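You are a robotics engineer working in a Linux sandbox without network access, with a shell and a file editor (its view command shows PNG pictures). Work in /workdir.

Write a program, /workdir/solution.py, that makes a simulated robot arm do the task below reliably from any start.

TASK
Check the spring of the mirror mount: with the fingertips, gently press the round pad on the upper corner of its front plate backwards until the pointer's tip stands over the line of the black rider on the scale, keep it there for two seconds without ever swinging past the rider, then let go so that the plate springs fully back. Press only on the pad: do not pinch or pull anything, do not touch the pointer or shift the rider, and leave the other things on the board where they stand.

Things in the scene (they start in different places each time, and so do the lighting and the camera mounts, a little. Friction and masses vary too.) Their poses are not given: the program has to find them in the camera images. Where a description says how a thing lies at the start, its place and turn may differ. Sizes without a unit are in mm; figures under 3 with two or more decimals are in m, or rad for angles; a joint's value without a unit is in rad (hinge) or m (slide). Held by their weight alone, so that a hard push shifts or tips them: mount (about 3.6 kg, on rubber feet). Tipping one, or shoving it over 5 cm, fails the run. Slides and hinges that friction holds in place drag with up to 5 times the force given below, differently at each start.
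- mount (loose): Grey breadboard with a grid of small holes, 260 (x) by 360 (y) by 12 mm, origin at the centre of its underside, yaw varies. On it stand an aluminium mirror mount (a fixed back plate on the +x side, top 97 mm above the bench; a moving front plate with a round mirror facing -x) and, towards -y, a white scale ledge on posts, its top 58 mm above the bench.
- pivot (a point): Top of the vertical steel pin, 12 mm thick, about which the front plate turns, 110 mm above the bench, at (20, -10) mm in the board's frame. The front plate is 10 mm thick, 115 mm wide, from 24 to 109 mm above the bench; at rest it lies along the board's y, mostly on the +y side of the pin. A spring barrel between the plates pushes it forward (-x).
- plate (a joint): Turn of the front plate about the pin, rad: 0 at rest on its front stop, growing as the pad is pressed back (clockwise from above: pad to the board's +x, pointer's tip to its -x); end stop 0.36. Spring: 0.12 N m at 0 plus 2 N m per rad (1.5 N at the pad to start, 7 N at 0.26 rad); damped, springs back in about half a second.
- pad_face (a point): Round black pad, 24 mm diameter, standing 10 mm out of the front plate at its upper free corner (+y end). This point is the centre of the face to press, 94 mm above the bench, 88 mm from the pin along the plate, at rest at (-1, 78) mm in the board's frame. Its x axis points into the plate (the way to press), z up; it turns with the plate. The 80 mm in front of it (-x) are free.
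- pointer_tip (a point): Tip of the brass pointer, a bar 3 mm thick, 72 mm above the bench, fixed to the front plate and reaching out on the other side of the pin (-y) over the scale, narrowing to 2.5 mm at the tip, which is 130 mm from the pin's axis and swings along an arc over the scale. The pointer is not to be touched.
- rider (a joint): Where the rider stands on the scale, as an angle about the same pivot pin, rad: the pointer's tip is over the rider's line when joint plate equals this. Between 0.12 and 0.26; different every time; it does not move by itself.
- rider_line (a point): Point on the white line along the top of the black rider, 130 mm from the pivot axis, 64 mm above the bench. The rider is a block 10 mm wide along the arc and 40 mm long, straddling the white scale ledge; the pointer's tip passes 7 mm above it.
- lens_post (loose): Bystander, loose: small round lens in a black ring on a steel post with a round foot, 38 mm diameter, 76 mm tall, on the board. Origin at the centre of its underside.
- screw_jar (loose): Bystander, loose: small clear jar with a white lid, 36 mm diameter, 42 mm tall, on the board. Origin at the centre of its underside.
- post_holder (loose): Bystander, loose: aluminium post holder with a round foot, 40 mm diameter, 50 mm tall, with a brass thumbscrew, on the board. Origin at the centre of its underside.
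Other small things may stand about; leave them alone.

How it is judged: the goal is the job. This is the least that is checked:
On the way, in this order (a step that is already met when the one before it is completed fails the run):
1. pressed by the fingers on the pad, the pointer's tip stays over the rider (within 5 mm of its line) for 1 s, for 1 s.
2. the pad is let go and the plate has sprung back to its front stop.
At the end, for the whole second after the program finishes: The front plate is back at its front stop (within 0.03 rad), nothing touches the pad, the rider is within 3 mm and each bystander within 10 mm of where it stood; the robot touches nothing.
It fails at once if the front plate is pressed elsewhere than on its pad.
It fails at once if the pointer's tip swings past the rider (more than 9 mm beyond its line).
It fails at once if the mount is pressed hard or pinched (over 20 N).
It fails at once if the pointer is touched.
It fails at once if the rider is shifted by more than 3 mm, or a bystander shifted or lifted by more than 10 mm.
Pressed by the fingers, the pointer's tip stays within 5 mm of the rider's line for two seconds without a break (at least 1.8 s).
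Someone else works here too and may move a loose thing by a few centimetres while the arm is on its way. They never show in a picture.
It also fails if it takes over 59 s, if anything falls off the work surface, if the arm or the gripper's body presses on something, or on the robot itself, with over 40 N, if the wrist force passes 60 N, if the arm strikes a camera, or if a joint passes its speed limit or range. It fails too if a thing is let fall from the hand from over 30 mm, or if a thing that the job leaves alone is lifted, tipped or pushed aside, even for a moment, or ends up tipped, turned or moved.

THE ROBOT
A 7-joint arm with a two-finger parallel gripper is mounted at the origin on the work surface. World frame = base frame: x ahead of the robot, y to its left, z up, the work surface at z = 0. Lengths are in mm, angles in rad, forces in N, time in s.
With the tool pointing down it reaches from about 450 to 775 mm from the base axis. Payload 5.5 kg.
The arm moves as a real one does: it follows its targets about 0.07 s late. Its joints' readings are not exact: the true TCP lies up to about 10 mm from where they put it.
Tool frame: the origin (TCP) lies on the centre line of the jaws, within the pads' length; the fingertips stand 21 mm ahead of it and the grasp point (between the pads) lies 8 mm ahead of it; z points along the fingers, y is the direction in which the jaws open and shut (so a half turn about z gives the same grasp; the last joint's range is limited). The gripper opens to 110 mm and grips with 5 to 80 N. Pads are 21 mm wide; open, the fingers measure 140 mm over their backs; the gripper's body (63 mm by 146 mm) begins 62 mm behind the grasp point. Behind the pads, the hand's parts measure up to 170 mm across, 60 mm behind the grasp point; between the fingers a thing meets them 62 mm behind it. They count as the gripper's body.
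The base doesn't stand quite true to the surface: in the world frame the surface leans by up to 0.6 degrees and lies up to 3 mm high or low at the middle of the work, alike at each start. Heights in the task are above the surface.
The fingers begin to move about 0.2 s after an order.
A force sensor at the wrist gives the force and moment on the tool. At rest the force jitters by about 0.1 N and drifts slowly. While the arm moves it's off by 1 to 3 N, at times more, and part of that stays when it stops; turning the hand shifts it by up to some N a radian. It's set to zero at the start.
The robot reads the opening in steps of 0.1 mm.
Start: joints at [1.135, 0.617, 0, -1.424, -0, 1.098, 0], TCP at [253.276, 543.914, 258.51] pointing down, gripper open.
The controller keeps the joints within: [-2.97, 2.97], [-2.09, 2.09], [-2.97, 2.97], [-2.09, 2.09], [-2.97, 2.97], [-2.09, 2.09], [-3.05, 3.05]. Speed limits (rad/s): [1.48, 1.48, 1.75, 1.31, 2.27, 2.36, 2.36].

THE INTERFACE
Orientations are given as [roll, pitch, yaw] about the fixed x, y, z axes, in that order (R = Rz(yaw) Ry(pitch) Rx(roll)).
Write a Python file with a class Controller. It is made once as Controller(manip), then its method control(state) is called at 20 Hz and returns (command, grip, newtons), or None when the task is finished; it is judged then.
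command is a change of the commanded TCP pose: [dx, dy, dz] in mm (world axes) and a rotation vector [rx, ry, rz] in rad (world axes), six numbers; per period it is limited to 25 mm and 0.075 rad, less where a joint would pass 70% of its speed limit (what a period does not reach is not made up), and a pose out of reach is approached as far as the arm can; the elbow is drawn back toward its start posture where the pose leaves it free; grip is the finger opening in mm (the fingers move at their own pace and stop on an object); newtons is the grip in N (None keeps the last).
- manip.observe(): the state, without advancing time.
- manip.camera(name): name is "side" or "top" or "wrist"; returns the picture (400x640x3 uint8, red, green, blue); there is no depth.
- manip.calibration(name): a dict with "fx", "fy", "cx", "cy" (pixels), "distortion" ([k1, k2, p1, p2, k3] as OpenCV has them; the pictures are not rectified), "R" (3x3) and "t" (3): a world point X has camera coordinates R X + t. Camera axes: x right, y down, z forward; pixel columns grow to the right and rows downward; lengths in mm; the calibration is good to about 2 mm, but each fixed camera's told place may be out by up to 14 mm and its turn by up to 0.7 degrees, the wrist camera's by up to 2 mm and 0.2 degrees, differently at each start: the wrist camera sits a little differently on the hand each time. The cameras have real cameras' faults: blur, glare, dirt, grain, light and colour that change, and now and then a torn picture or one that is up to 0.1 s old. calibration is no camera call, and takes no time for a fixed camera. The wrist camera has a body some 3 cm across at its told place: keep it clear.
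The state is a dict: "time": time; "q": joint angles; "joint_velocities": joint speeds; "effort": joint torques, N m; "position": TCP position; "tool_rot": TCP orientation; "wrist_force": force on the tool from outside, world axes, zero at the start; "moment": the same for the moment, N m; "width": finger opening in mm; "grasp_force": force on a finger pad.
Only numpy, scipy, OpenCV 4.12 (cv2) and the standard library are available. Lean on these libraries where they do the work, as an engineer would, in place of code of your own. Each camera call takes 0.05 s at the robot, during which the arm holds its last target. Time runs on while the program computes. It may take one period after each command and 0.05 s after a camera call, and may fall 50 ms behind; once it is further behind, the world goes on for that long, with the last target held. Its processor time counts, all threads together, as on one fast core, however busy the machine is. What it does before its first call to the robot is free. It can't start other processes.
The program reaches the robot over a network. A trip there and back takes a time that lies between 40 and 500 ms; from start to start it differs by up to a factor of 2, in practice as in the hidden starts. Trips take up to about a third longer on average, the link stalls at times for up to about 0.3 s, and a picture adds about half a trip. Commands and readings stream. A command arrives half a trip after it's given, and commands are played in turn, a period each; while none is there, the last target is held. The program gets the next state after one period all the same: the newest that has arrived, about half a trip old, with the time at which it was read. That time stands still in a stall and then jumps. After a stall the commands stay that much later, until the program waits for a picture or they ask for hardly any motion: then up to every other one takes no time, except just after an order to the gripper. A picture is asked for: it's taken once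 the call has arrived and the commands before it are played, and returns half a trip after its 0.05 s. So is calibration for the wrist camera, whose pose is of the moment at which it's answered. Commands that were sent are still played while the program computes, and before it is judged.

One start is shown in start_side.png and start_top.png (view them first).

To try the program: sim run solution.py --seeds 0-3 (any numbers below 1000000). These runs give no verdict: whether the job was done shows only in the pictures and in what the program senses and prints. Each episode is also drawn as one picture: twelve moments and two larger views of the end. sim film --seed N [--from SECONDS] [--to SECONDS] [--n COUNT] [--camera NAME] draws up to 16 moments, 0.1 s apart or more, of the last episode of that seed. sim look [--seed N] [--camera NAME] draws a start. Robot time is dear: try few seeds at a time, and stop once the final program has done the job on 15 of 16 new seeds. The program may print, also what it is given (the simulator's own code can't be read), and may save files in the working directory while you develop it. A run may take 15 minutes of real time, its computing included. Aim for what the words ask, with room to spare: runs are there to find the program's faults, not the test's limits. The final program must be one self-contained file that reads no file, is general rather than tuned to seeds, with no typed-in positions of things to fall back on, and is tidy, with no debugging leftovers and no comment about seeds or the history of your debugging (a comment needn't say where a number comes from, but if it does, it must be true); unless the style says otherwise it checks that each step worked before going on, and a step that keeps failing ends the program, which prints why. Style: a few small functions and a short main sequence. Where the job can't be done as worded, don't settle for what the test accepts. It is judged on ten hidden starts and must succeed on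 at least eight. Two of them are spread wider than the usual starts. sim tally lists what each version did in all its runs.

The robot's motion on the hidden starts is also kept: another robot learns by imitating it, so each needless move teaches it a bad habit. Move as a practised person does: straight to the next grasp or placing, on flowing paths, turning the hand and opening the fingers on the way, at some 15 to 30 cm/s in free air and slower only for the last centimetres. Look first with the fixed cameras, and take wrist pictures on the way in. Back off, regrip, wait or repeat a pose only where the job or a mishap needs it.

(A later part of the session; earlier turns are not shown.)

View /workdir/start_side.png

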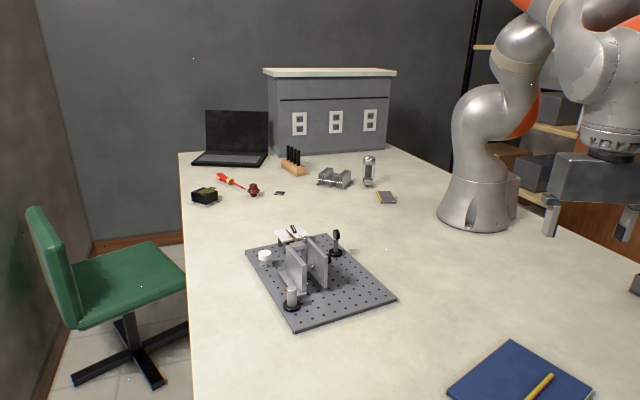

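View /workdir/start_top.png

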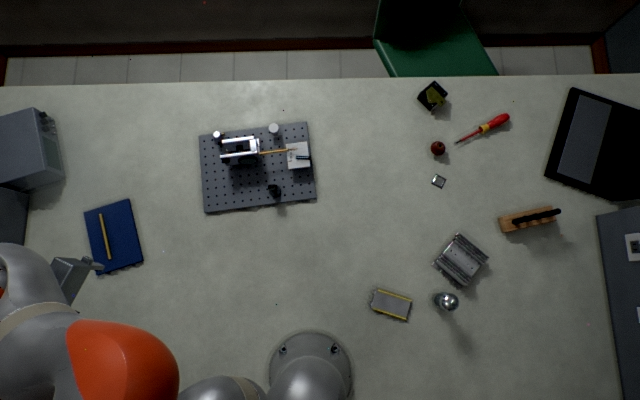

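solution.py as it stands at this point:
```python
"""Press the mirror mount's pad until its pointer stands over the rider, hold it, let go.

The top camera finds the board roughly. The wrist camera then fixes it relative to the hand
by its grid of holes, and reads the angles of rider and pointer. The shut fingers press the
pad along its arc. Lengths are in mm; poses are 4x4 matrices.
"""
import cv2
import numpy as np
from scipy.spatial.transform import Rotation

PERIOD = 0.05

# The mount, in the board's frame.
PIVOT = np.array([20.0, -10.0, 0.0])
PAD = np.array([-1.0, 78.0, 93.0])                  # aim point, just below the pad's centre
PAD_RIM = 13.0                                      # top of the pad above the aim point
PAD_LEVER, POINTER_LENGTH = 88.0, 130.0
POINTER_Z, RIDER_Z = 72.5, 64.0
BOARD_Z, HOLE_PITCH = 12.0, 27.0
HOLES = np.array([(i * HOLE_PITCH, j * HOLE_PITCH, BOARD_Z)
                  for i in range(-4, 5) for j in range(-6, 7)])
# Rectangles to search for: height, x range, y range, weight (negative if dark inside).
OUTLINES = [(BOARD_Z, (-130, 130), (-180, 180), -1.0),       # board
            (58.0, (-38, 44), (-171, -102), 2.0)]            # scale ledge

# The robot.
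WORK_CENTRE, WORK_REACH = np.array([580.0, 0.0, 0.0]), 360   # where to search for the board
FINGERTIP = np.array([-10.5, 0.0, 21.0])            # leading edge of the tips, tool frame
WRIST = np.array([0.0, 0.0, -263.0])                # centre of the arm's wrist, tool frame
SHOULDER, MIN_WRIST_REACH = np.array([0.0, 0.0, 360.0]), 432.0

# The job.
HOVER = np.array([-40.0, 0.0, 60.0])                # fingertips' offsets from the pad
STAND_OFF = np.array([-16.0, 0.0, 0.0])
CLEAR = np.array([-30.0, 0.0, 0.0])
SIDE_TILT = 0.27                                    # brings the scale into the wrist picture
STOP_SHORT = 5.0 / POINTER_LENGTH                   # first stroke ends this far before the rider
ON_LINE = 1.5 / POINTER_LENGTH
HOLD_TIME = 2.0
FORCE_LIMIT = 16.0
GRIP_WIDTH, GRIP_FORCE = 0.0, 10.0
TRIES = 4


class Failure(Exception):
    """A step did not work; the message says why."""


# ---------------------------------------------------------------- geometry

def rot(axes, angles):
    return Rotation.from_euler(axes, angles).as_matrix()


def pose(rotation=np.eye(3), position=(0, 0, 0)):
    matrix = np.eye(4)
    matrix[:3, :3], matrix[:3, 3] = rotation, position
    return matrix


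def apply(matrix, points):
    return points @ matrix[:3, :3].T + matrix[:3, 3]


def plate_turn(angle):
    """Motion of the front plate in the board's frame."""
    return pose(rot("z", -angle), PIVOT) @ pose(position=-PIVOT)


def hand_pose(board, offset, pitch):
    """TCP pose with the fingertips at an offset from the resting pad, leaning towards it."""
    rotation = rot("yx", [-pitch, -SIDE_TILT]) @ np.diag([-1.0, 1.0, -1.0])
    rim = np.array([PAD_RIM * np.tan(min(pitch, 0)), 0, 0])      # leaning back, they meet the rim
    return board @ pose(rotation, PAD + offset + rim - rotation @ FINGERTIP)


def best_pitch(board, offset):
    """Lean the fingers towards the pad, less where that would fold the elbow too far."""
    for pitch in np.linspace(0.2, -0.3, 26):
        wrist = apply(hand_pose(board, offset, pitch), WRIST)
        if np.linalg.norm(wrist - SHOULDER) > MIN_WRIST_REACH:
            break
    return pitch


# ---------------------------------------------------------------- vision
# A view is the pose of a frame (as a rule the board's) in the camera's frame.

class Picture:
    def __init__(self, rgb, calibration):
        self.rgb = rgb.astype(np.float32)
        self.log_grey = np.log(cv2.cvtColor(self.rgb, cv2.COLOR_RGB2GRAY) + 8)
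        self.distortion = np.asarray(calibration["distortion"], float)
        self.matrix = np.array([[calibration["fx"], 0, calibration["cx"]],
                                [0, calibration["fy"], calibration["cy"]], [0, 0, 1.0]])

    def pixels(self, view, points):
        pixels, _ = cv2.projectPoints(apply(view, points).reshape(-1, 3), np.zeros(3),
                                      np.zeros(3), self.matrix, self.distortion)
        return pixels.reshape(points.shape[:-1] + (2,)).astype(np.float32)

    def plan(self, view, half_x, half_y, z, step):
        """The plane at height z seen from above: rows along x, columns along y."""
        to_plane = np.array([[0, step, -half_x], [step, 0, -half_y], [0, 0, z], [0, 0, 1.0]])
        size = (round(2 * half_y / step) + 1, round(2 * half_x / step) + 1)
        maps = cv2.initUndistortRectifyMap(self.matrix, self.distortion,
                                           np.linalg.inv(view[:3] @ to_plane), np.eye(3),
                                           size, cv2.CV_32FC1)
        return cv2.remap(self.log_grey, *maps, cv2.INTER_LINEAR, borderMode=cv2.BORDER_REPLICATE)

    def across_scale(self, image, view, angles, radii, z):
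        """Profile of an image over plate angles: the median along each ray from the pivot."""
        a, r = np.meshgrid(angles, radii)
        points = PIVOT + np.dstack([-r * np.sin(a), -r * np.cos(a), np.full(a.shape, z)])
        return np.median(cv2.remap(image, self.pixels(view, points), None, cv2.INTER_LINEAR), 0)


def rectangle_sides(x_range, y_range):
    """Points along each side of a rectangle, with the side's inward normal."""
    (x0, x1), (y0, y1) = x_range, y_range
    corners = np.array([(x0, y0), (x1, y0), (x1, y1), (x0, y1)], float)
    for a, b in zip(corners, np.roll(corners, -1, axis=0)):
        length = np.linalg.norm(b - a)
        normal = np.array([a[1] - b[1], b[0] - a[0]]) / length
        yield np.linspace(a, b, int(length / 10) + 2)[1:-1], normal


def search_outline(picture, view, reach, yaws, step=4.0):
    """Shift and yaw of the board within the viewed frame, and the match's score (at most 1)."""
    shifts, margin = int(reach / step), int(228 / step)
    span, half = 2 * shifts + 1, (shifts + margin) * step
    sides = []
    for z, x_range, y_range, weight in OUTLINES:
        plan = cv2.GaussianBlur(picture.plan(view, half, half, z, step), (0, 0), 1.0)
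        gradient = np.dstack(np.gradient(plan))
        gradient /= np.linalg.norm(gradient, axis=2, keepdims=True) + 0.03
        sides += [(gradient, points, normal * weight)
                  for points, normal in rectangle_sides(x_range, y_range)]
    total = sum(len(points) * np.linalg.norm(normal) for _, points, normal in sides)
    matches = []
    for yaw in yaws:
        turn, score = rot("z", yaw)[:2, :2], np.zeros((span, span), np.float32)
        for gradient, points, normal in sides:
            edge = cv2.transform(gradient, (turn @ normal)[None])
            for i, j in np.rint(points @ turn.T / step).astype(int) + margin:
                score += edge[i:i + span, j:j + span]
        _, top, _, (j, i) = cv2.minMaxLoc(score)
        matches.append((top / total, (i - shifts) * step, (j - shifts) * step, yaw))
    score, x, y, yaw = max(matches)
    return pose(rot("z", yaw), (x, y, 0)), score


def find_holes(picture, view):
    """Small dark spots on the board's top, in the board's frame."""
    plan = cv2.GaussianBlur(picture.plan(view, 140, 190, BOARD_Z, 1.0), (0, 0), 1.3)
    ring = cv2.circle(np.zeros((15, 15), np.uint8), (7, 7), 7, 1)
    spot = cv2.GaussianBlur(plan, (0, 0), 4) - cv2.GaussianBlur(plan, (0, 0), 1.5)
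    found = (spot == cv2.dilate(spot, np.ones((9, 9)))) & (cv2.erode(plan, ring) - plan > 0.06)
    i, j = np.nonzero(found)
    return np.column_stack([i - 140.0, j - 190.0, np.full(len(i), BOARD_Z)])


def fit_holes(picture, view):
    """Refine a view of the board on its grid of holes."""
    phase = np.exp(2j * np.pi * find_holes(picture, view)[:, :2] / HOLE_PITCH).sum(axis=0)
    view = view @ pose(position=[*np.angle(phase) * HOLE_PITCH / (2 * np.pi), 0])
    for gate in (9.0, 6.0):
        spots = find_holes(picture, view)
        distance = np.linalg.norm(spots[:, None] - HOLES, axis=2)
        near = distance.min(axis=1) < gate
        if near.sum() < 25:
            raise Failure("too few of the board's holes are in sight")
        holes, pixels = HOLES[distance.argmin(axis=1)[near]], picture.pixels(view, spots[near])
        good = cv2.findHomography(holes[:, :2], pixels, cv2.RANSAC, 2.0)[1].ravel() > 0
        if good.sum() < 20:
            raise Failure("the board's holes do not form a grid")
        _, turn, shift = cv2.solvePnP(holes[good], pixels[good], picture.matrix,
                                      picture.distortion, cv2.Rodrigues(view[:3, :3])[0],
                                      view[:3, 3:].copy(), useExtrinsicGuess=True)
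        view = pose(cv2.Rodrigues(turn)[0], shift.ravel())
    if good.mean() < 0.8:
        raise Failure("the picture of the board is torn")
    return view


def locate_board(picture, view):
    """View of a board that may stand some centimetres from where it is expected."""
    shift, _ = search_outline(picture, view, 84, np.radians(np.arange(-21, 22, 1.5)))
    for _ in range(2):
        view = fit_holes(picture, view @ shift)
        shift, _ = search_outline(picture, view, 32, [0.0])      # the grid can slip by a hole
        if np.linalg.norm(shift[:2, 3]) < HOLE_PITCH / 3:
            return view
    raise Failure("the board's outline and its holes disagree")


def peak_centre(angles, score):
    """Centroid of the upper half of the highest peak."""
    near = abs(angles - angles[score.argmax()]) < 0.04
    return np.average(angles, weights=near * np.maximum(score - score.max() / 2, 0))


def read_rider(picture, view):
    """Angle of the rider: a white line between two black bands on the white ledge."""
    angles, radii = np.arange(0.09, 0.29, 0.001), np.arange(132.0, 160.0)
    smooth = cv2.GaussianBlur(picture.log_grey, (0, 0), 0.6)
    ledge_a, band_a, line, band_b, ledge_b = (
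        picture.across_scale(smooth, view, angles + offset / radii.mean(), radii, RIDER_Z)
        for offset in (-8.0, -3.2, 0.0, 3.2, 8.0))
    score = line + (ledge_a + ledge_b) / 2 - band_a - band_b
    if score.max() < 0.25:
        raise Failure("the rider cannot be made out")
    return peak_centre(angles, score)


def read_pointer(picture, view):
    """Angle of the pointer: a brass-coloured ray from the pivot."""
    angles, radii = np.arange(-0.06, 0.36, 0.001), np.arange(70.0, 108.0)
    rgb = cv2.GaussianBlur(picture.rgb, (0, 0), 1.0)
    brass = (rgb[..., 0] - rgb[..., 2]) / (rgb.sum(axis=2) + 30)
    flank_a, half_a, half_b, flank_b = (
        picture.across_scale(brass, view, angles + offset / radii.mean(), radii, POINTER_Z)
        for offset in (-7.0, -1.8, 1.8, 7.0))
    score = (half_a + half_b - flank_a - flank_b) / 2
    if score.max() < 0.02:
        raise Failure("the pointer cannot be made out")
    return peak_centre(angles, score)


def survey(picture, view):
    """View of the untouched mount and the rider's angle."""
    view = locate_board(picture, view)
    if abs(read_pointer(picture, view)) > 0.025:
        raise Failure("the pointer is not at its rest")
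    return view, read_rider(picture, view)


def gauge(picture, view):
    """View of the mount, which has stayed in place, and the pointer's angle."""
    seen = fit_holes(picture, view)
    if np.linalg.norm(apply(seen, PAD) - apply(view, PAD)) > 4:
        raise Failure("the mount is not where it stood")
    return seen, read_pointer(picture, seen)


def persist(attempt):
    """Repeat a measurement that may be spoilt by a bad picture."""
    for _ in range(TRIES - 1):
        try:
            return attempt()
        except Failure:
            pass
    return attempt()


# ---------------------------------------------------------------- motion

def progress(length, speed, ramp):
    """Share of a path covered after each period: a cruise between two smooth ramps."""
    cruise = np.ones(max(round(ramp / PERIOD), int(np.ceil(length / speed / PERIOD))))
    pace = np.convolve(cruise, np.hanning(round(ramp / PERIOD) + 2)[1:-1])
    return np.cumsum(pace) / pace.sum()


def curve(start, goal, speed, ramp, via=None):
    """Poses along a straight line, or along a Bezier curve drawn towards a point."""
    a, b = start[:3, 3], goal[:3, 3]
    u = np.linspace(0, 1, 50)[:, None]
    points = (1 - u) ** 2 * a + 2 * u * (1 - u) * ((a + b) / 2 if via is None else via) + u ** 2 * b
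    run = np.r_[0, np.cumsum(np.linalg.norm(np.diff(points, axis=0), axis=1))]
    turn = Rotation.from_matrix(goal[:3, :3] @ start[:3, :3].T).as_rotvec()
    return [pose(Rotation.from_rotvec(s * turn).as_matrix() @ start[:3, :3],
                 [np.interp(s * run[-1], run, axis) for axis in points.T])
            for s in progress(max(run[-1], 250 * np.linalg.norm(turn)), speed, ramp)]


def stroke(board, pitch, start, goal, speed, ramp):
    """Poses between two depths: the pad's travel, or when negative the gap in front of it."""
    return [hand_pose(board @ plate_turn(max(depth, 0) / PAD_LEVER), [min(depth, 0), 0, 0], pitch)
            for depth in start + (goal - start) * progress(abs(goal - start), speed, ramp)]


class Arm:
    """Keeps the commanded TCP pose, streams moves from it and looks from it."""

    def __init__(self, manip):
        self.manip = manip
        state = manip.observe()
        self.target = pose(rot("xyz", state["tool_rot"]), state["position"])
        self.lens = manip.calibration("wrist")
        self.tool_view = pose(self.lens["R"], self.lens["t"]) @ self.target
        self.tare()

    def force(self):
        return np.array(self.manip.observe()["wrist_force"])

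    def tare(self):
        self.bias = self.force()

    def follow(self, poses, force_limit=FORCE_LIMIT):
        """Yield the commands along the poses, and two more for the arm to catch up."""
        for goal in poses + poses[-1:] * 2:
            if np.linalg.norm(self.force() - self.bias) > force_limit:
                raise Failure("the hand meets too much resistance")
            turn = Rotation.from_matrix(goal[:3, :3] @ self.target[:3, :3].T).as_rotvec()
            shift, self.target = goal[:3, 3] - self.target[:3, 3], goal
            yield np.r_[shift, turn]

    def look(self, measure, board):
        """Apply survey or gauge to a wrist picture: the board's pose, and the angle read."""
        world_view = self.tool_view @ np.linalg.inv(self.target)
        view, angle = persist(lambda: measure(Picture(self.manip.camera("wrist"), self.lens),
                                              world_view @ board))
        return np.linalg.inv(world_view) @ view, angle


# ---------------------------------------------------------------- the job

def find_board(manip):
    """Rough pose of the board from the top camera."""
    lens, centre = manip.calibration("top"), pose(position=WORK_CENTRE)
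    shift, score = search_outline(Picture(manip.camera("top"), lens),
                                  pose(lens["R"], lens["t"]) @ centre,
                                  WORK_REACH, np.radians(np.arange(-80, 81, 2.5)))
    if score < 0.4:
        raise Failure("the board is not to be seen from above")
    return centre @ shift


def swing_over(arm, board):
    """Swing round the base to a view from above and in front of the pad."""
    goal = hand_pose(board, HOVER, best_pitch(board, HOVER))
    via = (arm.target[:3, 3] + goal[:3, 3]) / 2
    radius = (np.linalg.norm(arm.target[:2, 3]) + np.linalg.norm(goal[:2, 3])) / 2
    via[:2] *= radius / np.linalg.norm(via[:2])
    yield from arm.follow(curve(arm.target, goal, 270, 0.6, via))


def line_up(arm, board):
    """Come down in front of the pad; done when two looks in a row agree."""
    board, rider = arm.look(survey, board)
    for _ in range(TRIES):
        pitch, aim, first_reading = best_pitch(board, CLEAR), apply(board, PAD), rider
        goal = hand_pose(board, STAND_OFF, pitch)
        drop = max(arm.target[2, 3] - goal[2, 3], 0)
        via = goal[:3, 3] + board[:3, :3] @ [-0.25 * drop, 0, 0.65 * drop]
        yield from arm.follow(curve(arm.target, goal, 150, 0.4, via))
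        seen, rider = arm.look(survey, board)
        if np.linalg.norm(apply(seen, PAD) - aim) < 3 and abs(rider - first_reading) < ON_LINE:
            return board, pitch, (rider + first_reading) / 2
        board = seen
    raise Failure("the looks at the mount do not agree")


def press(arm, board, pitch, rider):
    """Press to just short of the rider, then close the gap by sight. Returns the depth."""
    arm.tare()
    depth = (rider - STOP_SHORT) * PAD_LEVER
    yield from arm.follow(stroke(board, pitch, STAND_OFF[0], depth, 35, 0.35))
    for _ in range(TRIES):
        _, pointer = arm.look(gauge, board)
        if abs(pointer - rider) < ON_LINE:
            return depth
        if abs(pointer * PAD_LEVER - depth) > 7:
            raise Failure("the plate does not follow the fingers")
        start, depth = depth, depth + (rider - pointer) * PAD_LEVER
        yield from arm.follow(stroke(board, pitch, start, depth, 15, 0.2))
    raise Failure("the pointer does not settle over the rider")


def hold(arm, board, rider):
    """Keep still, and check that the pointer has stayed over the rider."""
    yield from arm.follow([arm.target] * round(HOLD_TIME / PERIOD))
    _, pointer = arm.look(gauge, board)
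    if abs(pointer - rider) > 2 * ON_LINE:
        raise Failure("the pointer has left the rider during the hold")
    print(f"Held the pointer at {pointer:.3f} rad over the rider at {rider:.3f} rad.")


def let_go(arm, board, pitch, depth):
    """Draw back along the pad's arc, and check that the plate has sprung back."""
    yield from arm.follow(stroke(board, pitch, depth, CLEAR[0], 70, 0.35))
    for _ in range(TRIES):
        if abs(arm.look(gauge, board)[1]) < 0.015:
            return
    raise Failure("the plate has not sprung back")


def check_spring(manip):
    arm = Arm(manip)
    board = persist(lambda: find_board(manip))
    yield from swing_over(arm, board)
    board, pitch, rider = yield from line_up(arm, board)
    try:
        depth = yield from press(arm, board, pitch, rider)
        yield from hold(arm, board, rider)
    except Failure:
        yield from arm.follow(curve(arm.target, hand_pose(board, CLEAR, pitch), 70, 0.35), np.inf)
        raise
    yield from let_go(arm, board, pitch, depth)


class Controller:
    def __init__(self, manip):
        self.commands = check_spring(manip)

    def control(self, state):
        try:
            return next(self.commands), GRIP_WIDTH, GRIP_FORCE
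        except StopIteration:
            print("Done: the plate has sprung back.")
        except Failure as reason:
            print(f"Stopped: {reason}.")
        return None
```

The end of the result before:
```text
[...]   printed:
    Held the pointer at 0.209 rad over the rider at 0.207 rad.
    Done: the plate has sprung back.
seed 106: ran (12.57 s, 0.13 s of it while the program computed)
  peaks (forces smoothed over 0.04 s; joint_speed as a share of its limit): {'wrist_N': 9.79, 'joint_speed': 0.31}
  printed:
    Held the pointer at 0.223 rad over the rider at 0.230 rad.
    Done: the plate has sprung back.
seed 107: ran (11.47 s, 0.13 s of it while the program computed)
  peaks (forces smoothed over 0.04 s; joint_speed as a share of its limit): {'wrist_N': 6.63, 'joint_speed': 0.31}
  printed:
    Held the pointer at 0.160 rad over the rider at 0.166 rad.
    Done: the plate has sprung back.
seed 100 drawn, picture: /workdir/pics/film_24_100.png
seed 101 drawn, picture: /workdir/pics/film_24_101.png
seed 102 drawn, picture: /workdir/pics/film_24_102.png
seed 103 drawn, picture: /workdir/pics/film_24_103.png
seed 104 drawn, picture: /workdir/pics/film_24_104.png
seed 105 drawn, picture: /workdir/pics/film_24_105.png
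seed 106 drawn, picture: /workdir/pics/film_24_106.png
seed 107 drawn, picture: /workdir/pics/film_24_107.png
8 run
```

```bash
cd /workdir; sim run solution.py --seeds 108-115 | grep -v drawn; sim film --seed 103 --from 4.6 --to 12.1 --n 16 --camera wrist
```

```text
seed 108: ran (11.97 s, 0.12 s of it while the program computed)
  peaks (forces smoothed over 0.04 s; joint_speed as a share of its limit): {'wrist_N': 7.39, 'joint_speed': 0.33}
  printed:
    Held the pointer at 0.220 rad over the rider at 0.223 rad.
    Done: the plate has sprung back.
seed 109: ran (11.92 s, 0.12 s of it while the program computed)
  peaks (forces smoothed over 0.04 s; joint_speed as a share of its limit): {'wrist_N': 5.99, 'joint_speed': 0.33}
  printed:
    Held the pointer at 0.138 rad over the rider at 0.142 rad.
    Done: the plate has sprung back.
seed 110: ran (12.07 s, 0.12 s of it while the program computed)
  peaks (forces smoothed over 0.04 s; joint_speed as a share of its limit): {'wrist_N': 8.99, 'joint_speed': 0.32}
  printed:
    Held the pointer at 0.253 rad over the rider at 0.255 rad.
    Done: the plate has sprung back.
seed 111: ran (11.75 s, 0.12 s of it while the program computed)
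  peaks (forces smoothed over 0.04 s; joint_speed as a share of its limit): {'wrist_N': 7.35, 'joint_speed': 0.34}
  printed:
    Held the pointer at 0.189 rad over the rider at 0.190 rad.
    Done: the plate has sprung back.
seed 112: ran (12.14 s, 0.12 s of it while the program computed)
  peaks (forces smoothed over 0.04 s; joint_speed as a share of its limit): {'wrist_N': 7.92, 'joint_speed': 0.35}
  printed:
    Held the pointer at 0.258 rad over the rider at 0.260 rad.
    Done: the plate has sprung back.
seed 113: ran (11.14 s, 0.12 s of it while the program computed)
  peaks (forces smoothed over 0.04 s; joint_speed as a share of its limit): {'wrist_N': 6.29, 'joint_speed': 0.32}
  printed:
    Held the pointer at 0.169 rad over the rider at 0.168 rad.
    Done: the plate has sprung back.
seed 114: ran (11.32 s, 0.13 s of it while the program computed)
  peaks (forces smoothed over 0.04 s; joint_speed as a share of its limit): {'wrist_N': 5.99, 'joint_speed': 0.41}
  printed:
    Held the pointer at 0.182 rad over the rider at 0.188 rad.
    Done: the plate has sprung back.
seed 115: ran (6.74 s, 0.19 s of it while the program computed)
  peaks (forces smoothed over 0.04 s; joint_speed as a share of its limit): {'wrist_N': 6.85, 'joint_speed': 0.33}
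  printed:
    Stopped: the pointer cannot be made out.
8 run
picture: /workdir/pics/part_0_103.png
```

View /workdir/pics/part_0_103.png

```bash
cd /workdir; cat solution.py log_tail.py > dev.py; sim run dev.py --seeds 115-115; python3 -c "
import pickle,glob,cv2,numpy as np
L=pickle.load(open(sorted(glob.glob('d/r_*'))[-1],'rb'))['raw']
cv2.imwrite('z.png',np.vstack([np.hstack([cv2.resize(l[1],None,fx=1.5,fy=1.5) for l in p]) for p in (L[:2],L[-2:])])[...,::-1])"
```

View /workdir/z.png

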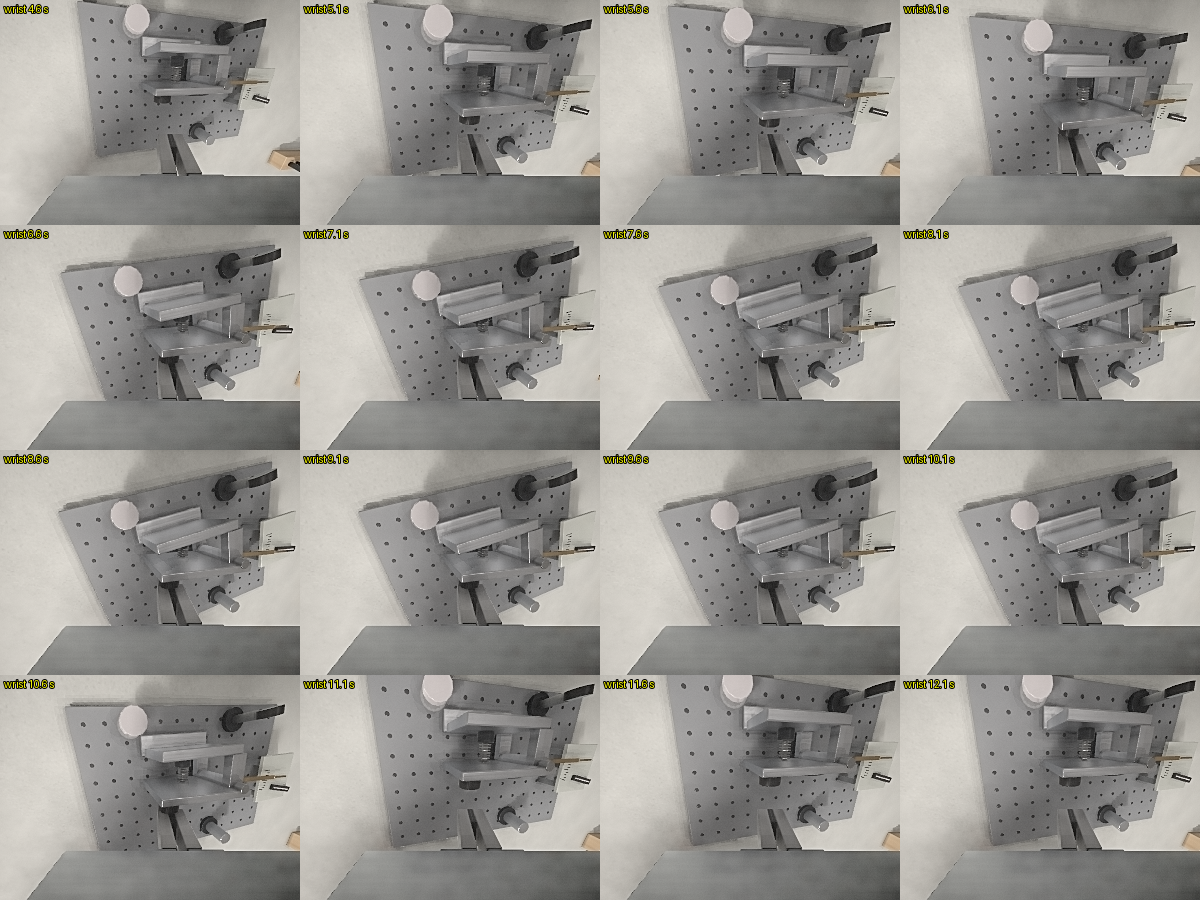

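```text
seed 115: ran (6.73 s, 0.18 s of it while the program computed)
  peaks (forces smoothed over 0.04 s; joint_speed as a share of its limit): {'wrist_N': 6.85, 'joint_speed': 0.33}
  printed:
    top score 0.66 [ 452. -104.] yaw -5
     3.62 survey a=0.220 dpad [ 8.7  3.3 -6.6] dyaw -0.0 F [ 0.5  0.8 -0.2] lag 0.0 q4 -2.03
       retry: the pointer cannot be made out
       retry: the pointer cannot be made out
       retry: the pointer cannot be made out
       retry: the pointer cannot be made out
    Stopped: the pointer cannot be made out.
    d/r_1799222159831.pkl
seed 115 drawn, picture: /workdir/pics/film_33_115.png
1 run
```

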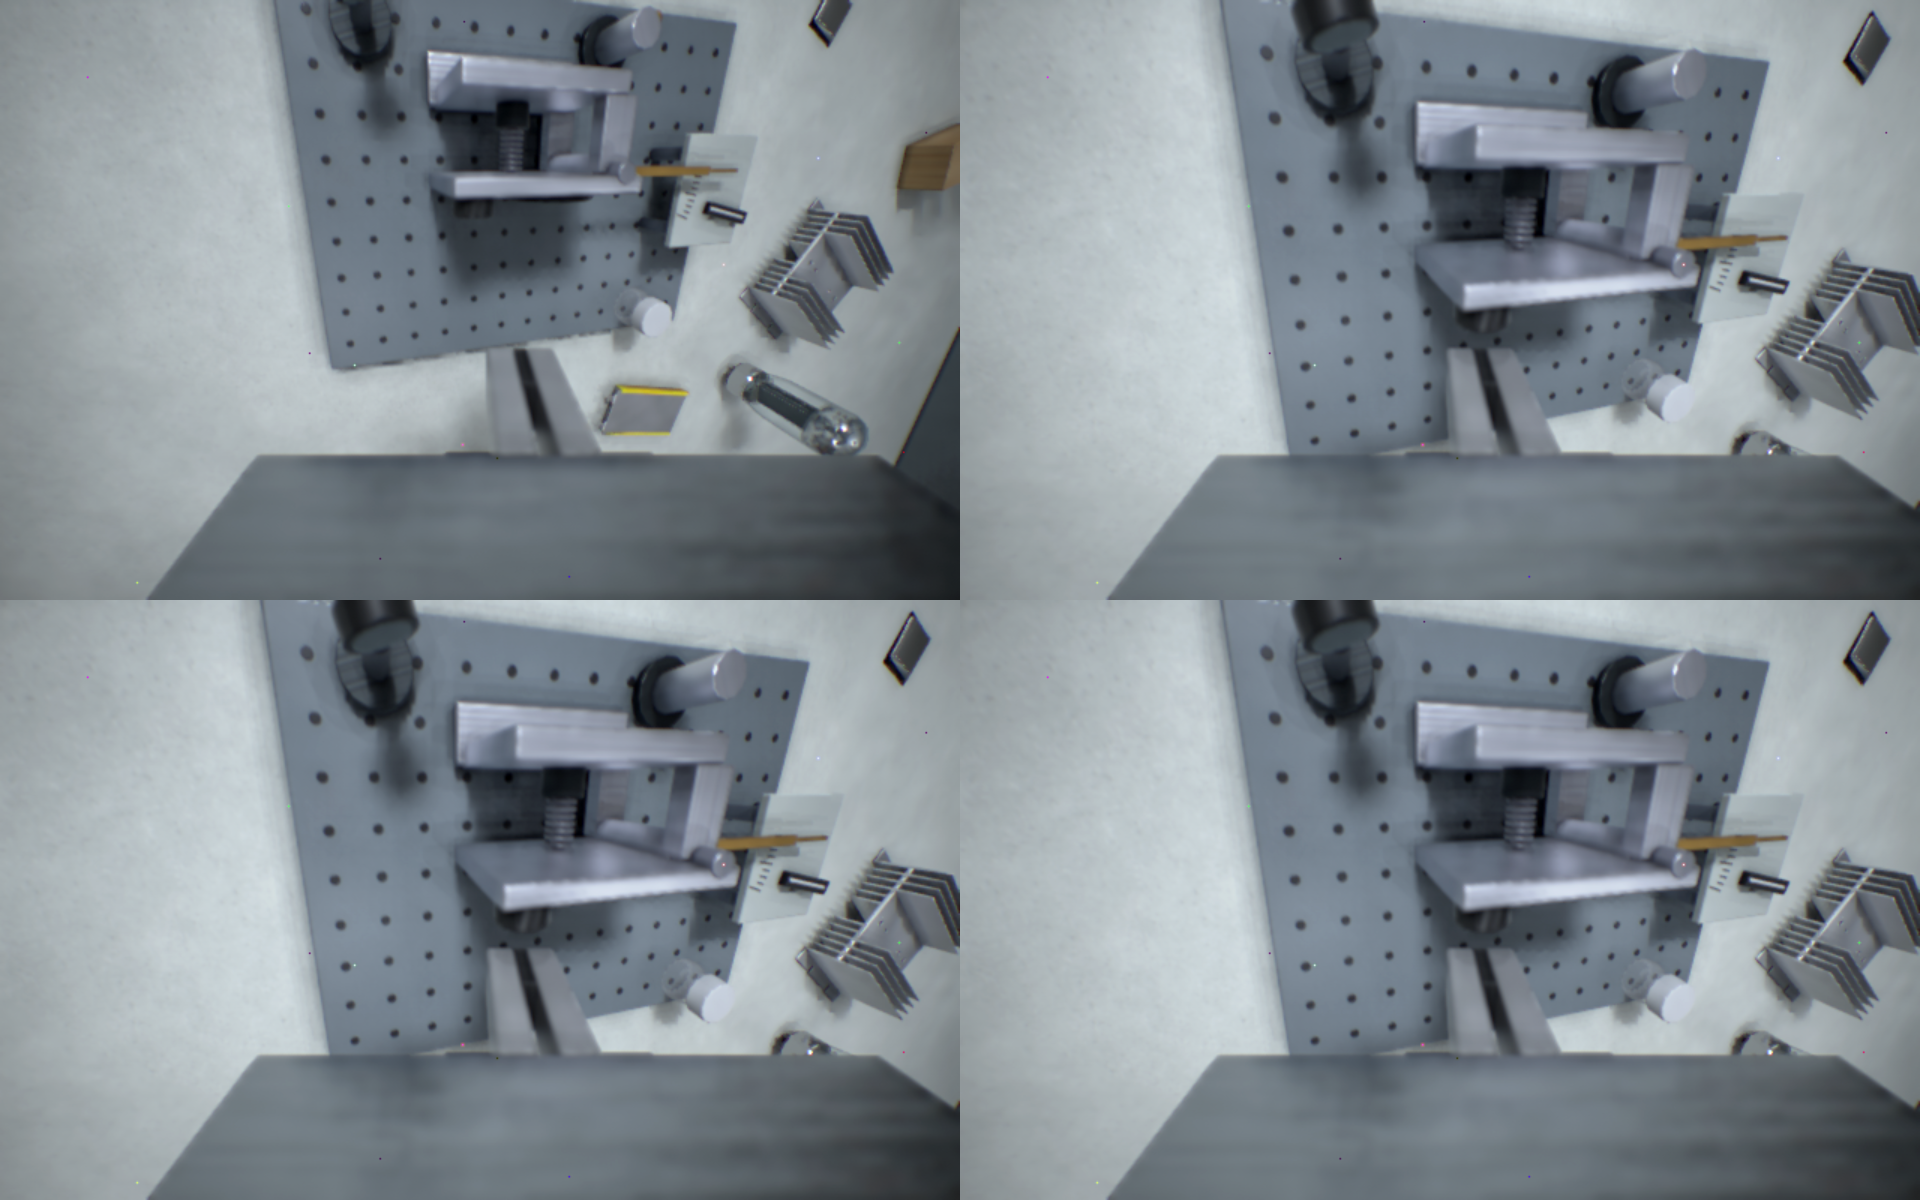

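```bash
cd /workdir; cat > t6.py <<'E'
from solution import *
import pickle,glob
np.set_printoptions(precision=2,suppress=True,linewidth=170)
D=pickle.load(open('d/r_1799222159831.pkl','rb'))
for st,r in D['st'][::1]:
    if st['time']>2.4 or np.linalg.norm(st['wrist_force'])>2.5: print('%.2f'%st['time'],st['wrist_force'],st['position'],st['q'][3].round(2),st['joint_velocities'])
n,im,c,v=D['raw'][1];P=Picture(im,c)
s,sc=search_outline(P,v,84,np.radians(np.arange(-21,22,1.5)));print(s,sc)
print(search_outline(P,v,8,[0]))
print(np.linalg.inv(v)@fit_holes(P,v),np.linalg.inv(v)@locate_board(P,v))
o=[np.exp(P.plan(v,230,260,z,.6)) for z in (12,58)]
cv2.imwrite('z.png',np.hstack(o)[::-1,::-1])
E
python3 t6.py
```

View /workdir/z.png

```text
1.02 [-2.51  3.17  1.01] [268.96 517.29 253.6 ] -1.48 [-0.16 -0.16 -0.16 -0.37  0.01 -0.13  0.14]
2.63 [ 1.36 -2.07 -0.58] [396.01 123.92 192.32] -1.99 [-0.04  0.   -0.03 -0.02 -0.   -0.02  0.  ]
2.68 [-0.32  2.27  0.51] [396.09 123.35 192.2 ] -1.99 [-0.01  0.    0.   -0.   -0.   -0.02  0.  ]
2.73 [-0.48  8.35  0.63] [396.58 120.23 191.66] -1.99 [-0.22  0.02 -0.1  -0.09 -0.04 -0.1   0.04]
2.78 [ 1.78  0.99 -0.28] [398.32 107.55 189.93] -2.0 [-0.33  0.04 -0.24 -0.14 -0.03 -0.14  0.03]
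2.82 [ 0.07  0.74 -0.9 ] [399.36  98.78 188.76] -2.0 [-0.37  0.05 -0.22 -0.13 -0.05 -0.15  0.04]
2.88 [1.35 0.52 0.94] [401.08  83.15 186.67] -2.01 [-0.36  0.07 -0.24 -0.12 -0.03 -0.15  0.02]
2.91 [ 2.35  1.4  -0.42] [402.    74.23 185.47] -2.01 [-0.35  0.08 -0.26 -0.11 -0.01 -0.15  0.  ]
2.98 [0.89 2.62 0.21] [403.67  56.46 183.11] -2.02 [-0.39  0.08 -0.2  -0.08 -0.04 -0.15  0.02]
2.98 [0.89 2.62 0.21] [403.67  56.46 183.11] -2.02 [-0.39  0.08 -0.2  -0.08 -0.04 -0.15  0.02]
2.98 [0.89 2.62 0.21] [403.67  56.46 183.11] -2.02 [-0.39  0.08 -0.2  -0.08 -0.04 -0.15  0.02]
2.98 [0.89 2.62 0.21] [403.67  56.46 183.11] -2.02 [-0.39  0.08 -0.2  -0.08 -0.04 -0.15  0.02]
2.98 [0.89 2.62 0.21] [403.67  56.46 183.11] -2.02 [-0.39  0.08 -0.2  -0.08 -0.04 -0.15  0.02]
3.20 [-0.1  -1.76  0.99] [407.33   4.12 176.26] -2.03 [-0.25  0.08 -0.15 -0.02  0.01 -0.09 -0.02]
3.67 [ 0.65  0.7  -0.38] [408.31 -16.16 173.62] -2.03 [ 0. -0. -0.  0. -0. -0.  0.]
3.70 [ 0.84  1.06 -0.12] [408.31 -16.16 173.63] -2.03 [ 0.  0.  0. -0. -0. -0.  0.]
3.75 [ 0.47  0.92 -0.1 ] [408.33 -16.16 173.62] -2.03 [-0.  0.  0.  0.  0. -0. -0.]
3.82 [0.53 0.68 0.04] [408.51 -16.12 173.38] -2.03 [-0.01  0.03  0.01  0.01  0.01 -0.02 -0.  ]
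3.86 [0.31 0.62 1.06] [408.9  -16.1  172.81] -2.03 [-0.02  0.06  0.02  0.02  0.02 -0.05 -0.01]
3.89 [0.26 0.87 1.19] [409.52 -15.98 171.92] -2.03 [-0.03  0.1   0.03  0.04  0.03 -0.09 -0.01]
3.97 [-0.36  0.28  2.14] [412.14 -15.81 167.91] -2.02 [-0.1   0.2   0.1   0.07  0.04 -0.18  0.01]
4.00 [-0.66  1.23  0.62] [413.72 -15.68 165.35] -2.02 [-0.12  0.21  0.12  0.07  0.02 -0.19  0.02]
4.05 [-0.62  1.11  0.65] [416.4  -15.52 160.79] -2.02 [-0.15  0.28  0.16  0.09  0.03 -0.26  0.03]
4.12 [ 0.06  0.84 -0.76] [420.73 -15.33 152.9 ] -2.01 [-0.17  0.33  0.17  0.1   0.03 -0.31  0.03]
4.16 [ 0.08  0.76 -0.58] [423.49 -15.26 147.44] -2.01 [-0.15  0.35  0.15  0.1   0.05 -0.32  0.02]
4.21 [ 0.37  0.97 -0.15] [426.71 -15.25 140.72] -2.0 [-0.13  0.35  0.12  0.1   0.07 -0.33  0.  ]
4.24 [0.04 0.66 0.05] [428.78 -15.27 136.19] -2.0 [-0.15  0.35  0.15  0.1   0.04 -0.33  0.03]
4.29 [ 1.86  0.05 -0.41] [431.76 -15.34 129.43] -1.99 [-0.15  0.34  0.15  0.09  0.02 -0.32  0.04]
4.34 [ 2.03  0.98 -0.91] [434.48 -15.45 122.94] -1.99 [-0.14  0.31  0.14  0.09  0.01 -0.29  0.05]
4.42 [ 0.36  0.96 -1.77] [437.75 -15.64 114.71] -1.98 [-0.11  0.22  0.12  0.06 -0.01 -0.21  0.05]
4.46 [ 0.04  0.58 -1.15] [439.02 -15.73 111.37] -1.98 [-0.09  0.16  0.1   0.05 -0.03 -0.15  0.05]
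4.52 [ 0.6   0.64 -1.21] [440.16 -15.81 108.42] -1.98 [-0.07  0.08  0.08  0.02 -0.04 -0.08  0.05]
4.56 [ 0.43  0.84 -0.62] [440.55 -15.85 107.33] -1.98 [-0.05  0.03  0.06  0.01 -0.04 -0.04  0.05]
[[  1.   0.   0. -64.]
 [  0.   1.   0.   4.]
 [  0.   0.   1.   0.]
 [  0.   0.   0.   1.]] 0.38310551113552516
(array([[1., 0., 0., 0.],
       [0., 1., 0., 8.],
       [0., 0., 1., 0.],
       [0., 0., 0., 1.]]), np.float64(0.3799131605360243))
[[ 1.    0.    0.   -0.08]
 [-0.    1.   -0.    0.16]
 [-0.    0.    1.   -0.82]
 [ 0.    0.    0.    1.  ]] [[  1.     0.     0.   -54.15]
 [ -0.     1.    -0.    -0.18]
 [ -0.     0.     1.    -1.07]
 [  0.     0.     0.     1.  ]]
[ WARN:0@0.261] global loadsave.cpp:1063 imwrite_ Unsupported depth image for selected encoder is fallbacked to CV_8U.
```

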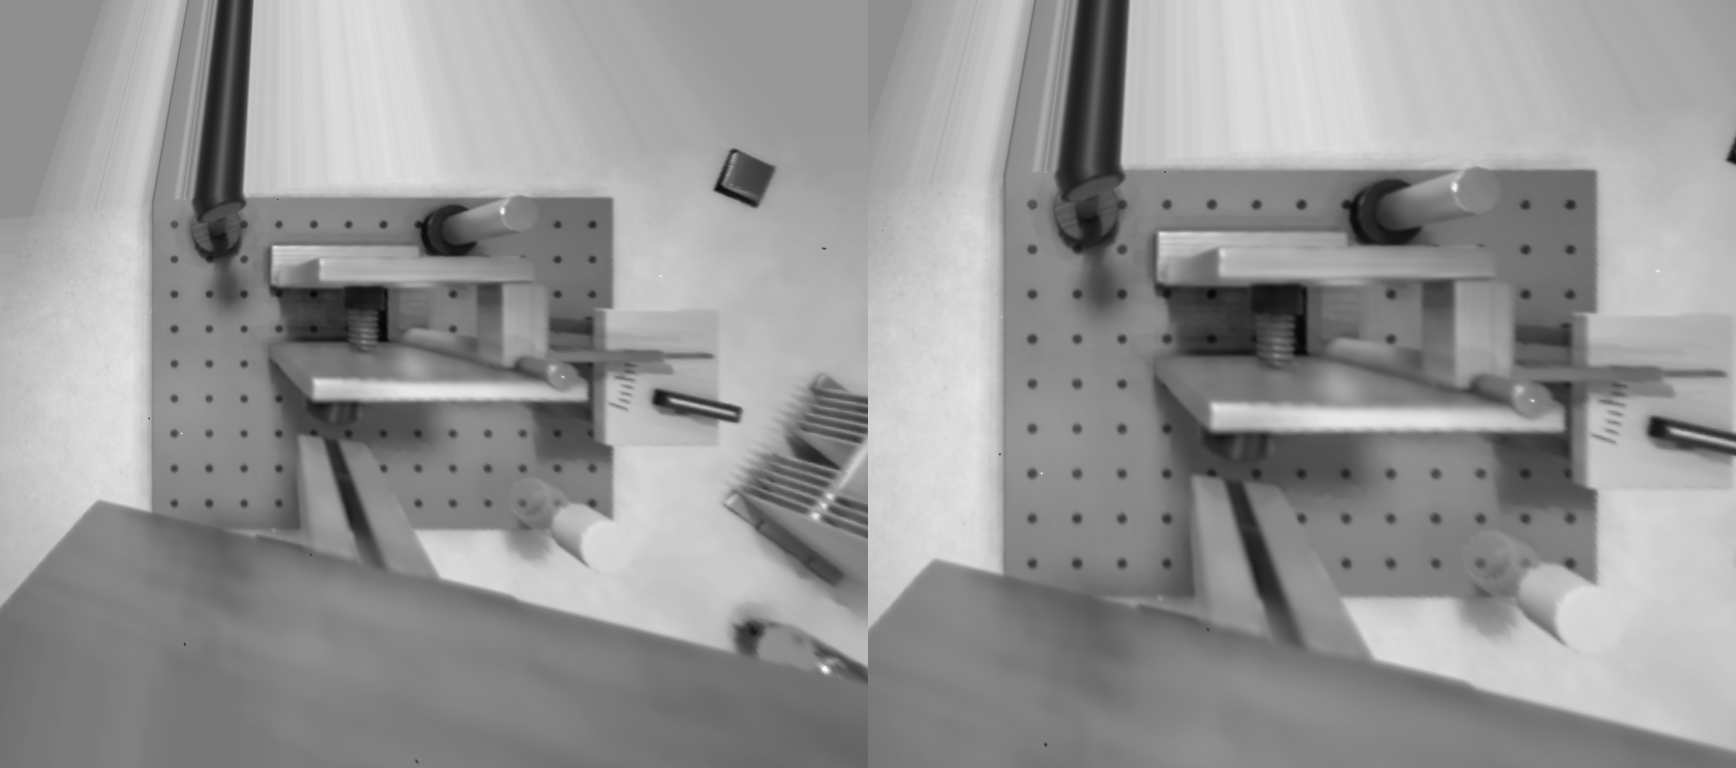

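```bash
cd /workdir; cp solution.py v1.py; python3 - <<'E'
s=open('solution.py').read()
def rep(a,b):
    global s
    assert s.count(a)==1,a
    s=s.replace(a,b)
rep('''# Rectangles to search for: height, x range, y range, weight (negative if dark inside).
OUTLINES = [(BOARD_Z, (-130, 130), (-180, 180), -1.0),       # board
            (58.0, (-38, 44), (-171, -102), 2.0)]            # scale ledge
''','''# Rectangles to search for: channel, height, x range, y range, weight (negative if dark inside).
OUTLINES = [("light", BOARD_Z, (-130, 130), (-180, 180), -1.0),      # board
            ("light", 58.0, (-38, 44), (-171, -102), 1.0),           # scale ledge
            ("brass", POINTER_Z, (15, 25), (-125, -55), 3.0)]        # pointer at rest
''')
rep('''        self.rgb = rgb.astype(np.float32)
        self.log_grey = np.log(cv2.cvtColor(self.rgb, cv2.COLOR_RGB2GRAY) + 8)
''','''        rgb = rgb.astype(np.float32)
        smooth = cv2.GaussianBlur(rgb, (0, 0), 1.0)
        self.channels = {"light": np.log(cv2.cvtColor(rgb, cv2.COLOR_RGB2GRAY) + 8),
                         "brass": 5 * (smooth[..., 0] - smooth[..., 2]) / (smooth.sum(axis=2) + 30)}
''')
rep('def plan(self, view,','def plan(self, channel, view,')
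rep('''cv2.remap(self.log_grey, *maps, cv2.INTER_LINEAR, borderMode=cv2.BORDER_REPLICATE)''','''cv2.remap(self.channels[channel], *maps, cv2.INTER_LINEAR,
                         borderMode=cv2.BORDER_REPLICATE)''')
rep('def across_scale(self, image,','def across_scale(self, channel,')
rep('Profile of an image over','Profile of a channel over')
rep('''        return np.median(cv2.remap(image, self.pixels(view, points), None, cv2.INTER_LINEAR), 0)''','''        rays = cv2.remap(self.channels[channel], self.pixels(view, points), None, cv2.INTER_LINEAR)
        return np.median(rays, axis=0)''')
rep('for z, x_range, y_range, weight in','for channel, z, x_range, y_range, weight in')
rep('picture.plan(view, half','picture.plan(channel, view, half')
rep('picture.plan(view, 140','picture.plan("light", view, 140')
rep('''    smooth = cv2.GaussianBlur(picture.log_grey, (0, 0), 0.6)
''','')
rep('across_scale(smooth,','across_scale("light",')
rep('''    rgb = cv2.GaussianBlur(picture.rgb, (0, 0), 1.0)
    brass = (rgb[..., 0] - rgb[..., 2]) / (rgb.sum(axis=2) + 30)
''','')
rep('across_scale(brass,','across_scale("brass",')
rep('score.max() < 0.02','score.max() < 0.1')
rep('''arm.follow(curve(arm.target, goal, 270, 0.6, via))''','''arm.follow(curve(arm.target, goal, 270, 0.6, via), SWING_FORCE_LIMIT)''')
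rep('FORCE_LIMIT = 16.0\n','FORCE_LIMIT, SWING_FORCE_LIMIT = 16.0, 25.0         # a swing adds the hand\'s inertia\n')
open('solution.py','w').write(s)
E
sed -i 's/p.rgb.astype(.u1.)/p.raw/g' log_tail.py; cat >> log_tail.py <<'E'
_i=Picture.__init__
def _init(s,rgb,c): _i(s,rgb,c);s.raw=rgb
Picture.__init__=_init
E
cat > margin.py <<'E'
import solution as S,v1,cv2,numpy as np,pickle,glob
maps=[];_m=cv2.minMaxLoc
def mm(a): maps.append(a.copy());return _m(a)
cv2.minMaxLoc=mm
def margin(M,im,c,v,reach,yaws):
    maps.clear();sh,sc=M.search_outline(M.Picture(im,c),v,reach,yaws)
    A=np.max(maps,0);A*=sc/A.max();n=len(A)//2;i,j=np.mgrid[-n:n+1,-n:n+1]*4
    d=np.hypot(i,j);return '%.2f/%.2f'%(A[d<13].max(),A[d>20].max())
Y=np.radians(np.arange(-21,22,1.5));top=pickle.load(open(sorted(glob.glob('d/p0*'))[0],'rb'))['top'][1]
for f in sorted(glob.glob('d/r_*')):
    D=pickle.load(open(f,'rb'));o=[]
    V=[D['looks'][0][3],D['raw'][1][3]]
    for (n,im,c,_),v in zip(D['raw'][:2],V): o+=[margin(v1,im,c,v,84,Y),'->',margin(S,im,c,v,84,Y),'|']
    im,v,sh=D['top'];o+=[margin(M,im,top,v@sh,300,np.radians(np.arange(-80,81,2.5))) for M in (v1,S)]
    print(*o)
E
python3 margin.py
```

```text
0.53/0.30 -> 0.62/0.41 | 0.41/0.27 -> 0.52/0.33 | 0.78/0.50 0.74/0.56
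0.52/0.36 -> 0.58/0.40 | 0.43/0.30 -> 0.51/0.34 | 0.66/0.49 0.66/0.46
0.59/0.38 -> 0.66/0.43 | 0.45/0.34 -> 0.52/0.34 | 0.74/0.49 0.71/0.54
0.59/0.36 -> 0.67/0.43 | 0.54/0.34 -> 0.58/0.39 | 0.83/0.53 0.77/0.50
0.61/0.33 -> 0.66/0.41 | 0.47/0.30 -> 0.54/0.31 | 0.64/0.45 0.62/0.52
0.44/0.28 -> 0.56/0.36 | 0.37/0.31 -> 0.47/0.27 | 0.70/0.49 0.69/0.48
0.50/0.29 -> 0.60/0.40 | 0.45/0.29 -> 0.55/0.37 | 0.66/0.47 0.67/0.46
0.52/0.29 -> 0.63/0.44 | 0.46/0.27 -> 0.59/0.35 | 0.71/0.47 0.71/0.52
0.53/0.31 -> 0.62/0.39 | 0.39/0.30 -> 0.50/0.30 | 0.68/0.46 0.65/0.45
0.49/0.32 -> 0.56/0.39 | 0.44/0.36 -> 0.54/0.33 | 0.73/0.46 0.71/0.44
0.43/0.29 -> 0.56/0.36 | 0.38/0.38 -> 0.54/0.34 | 0.61/0.38 0.61/0.45
```

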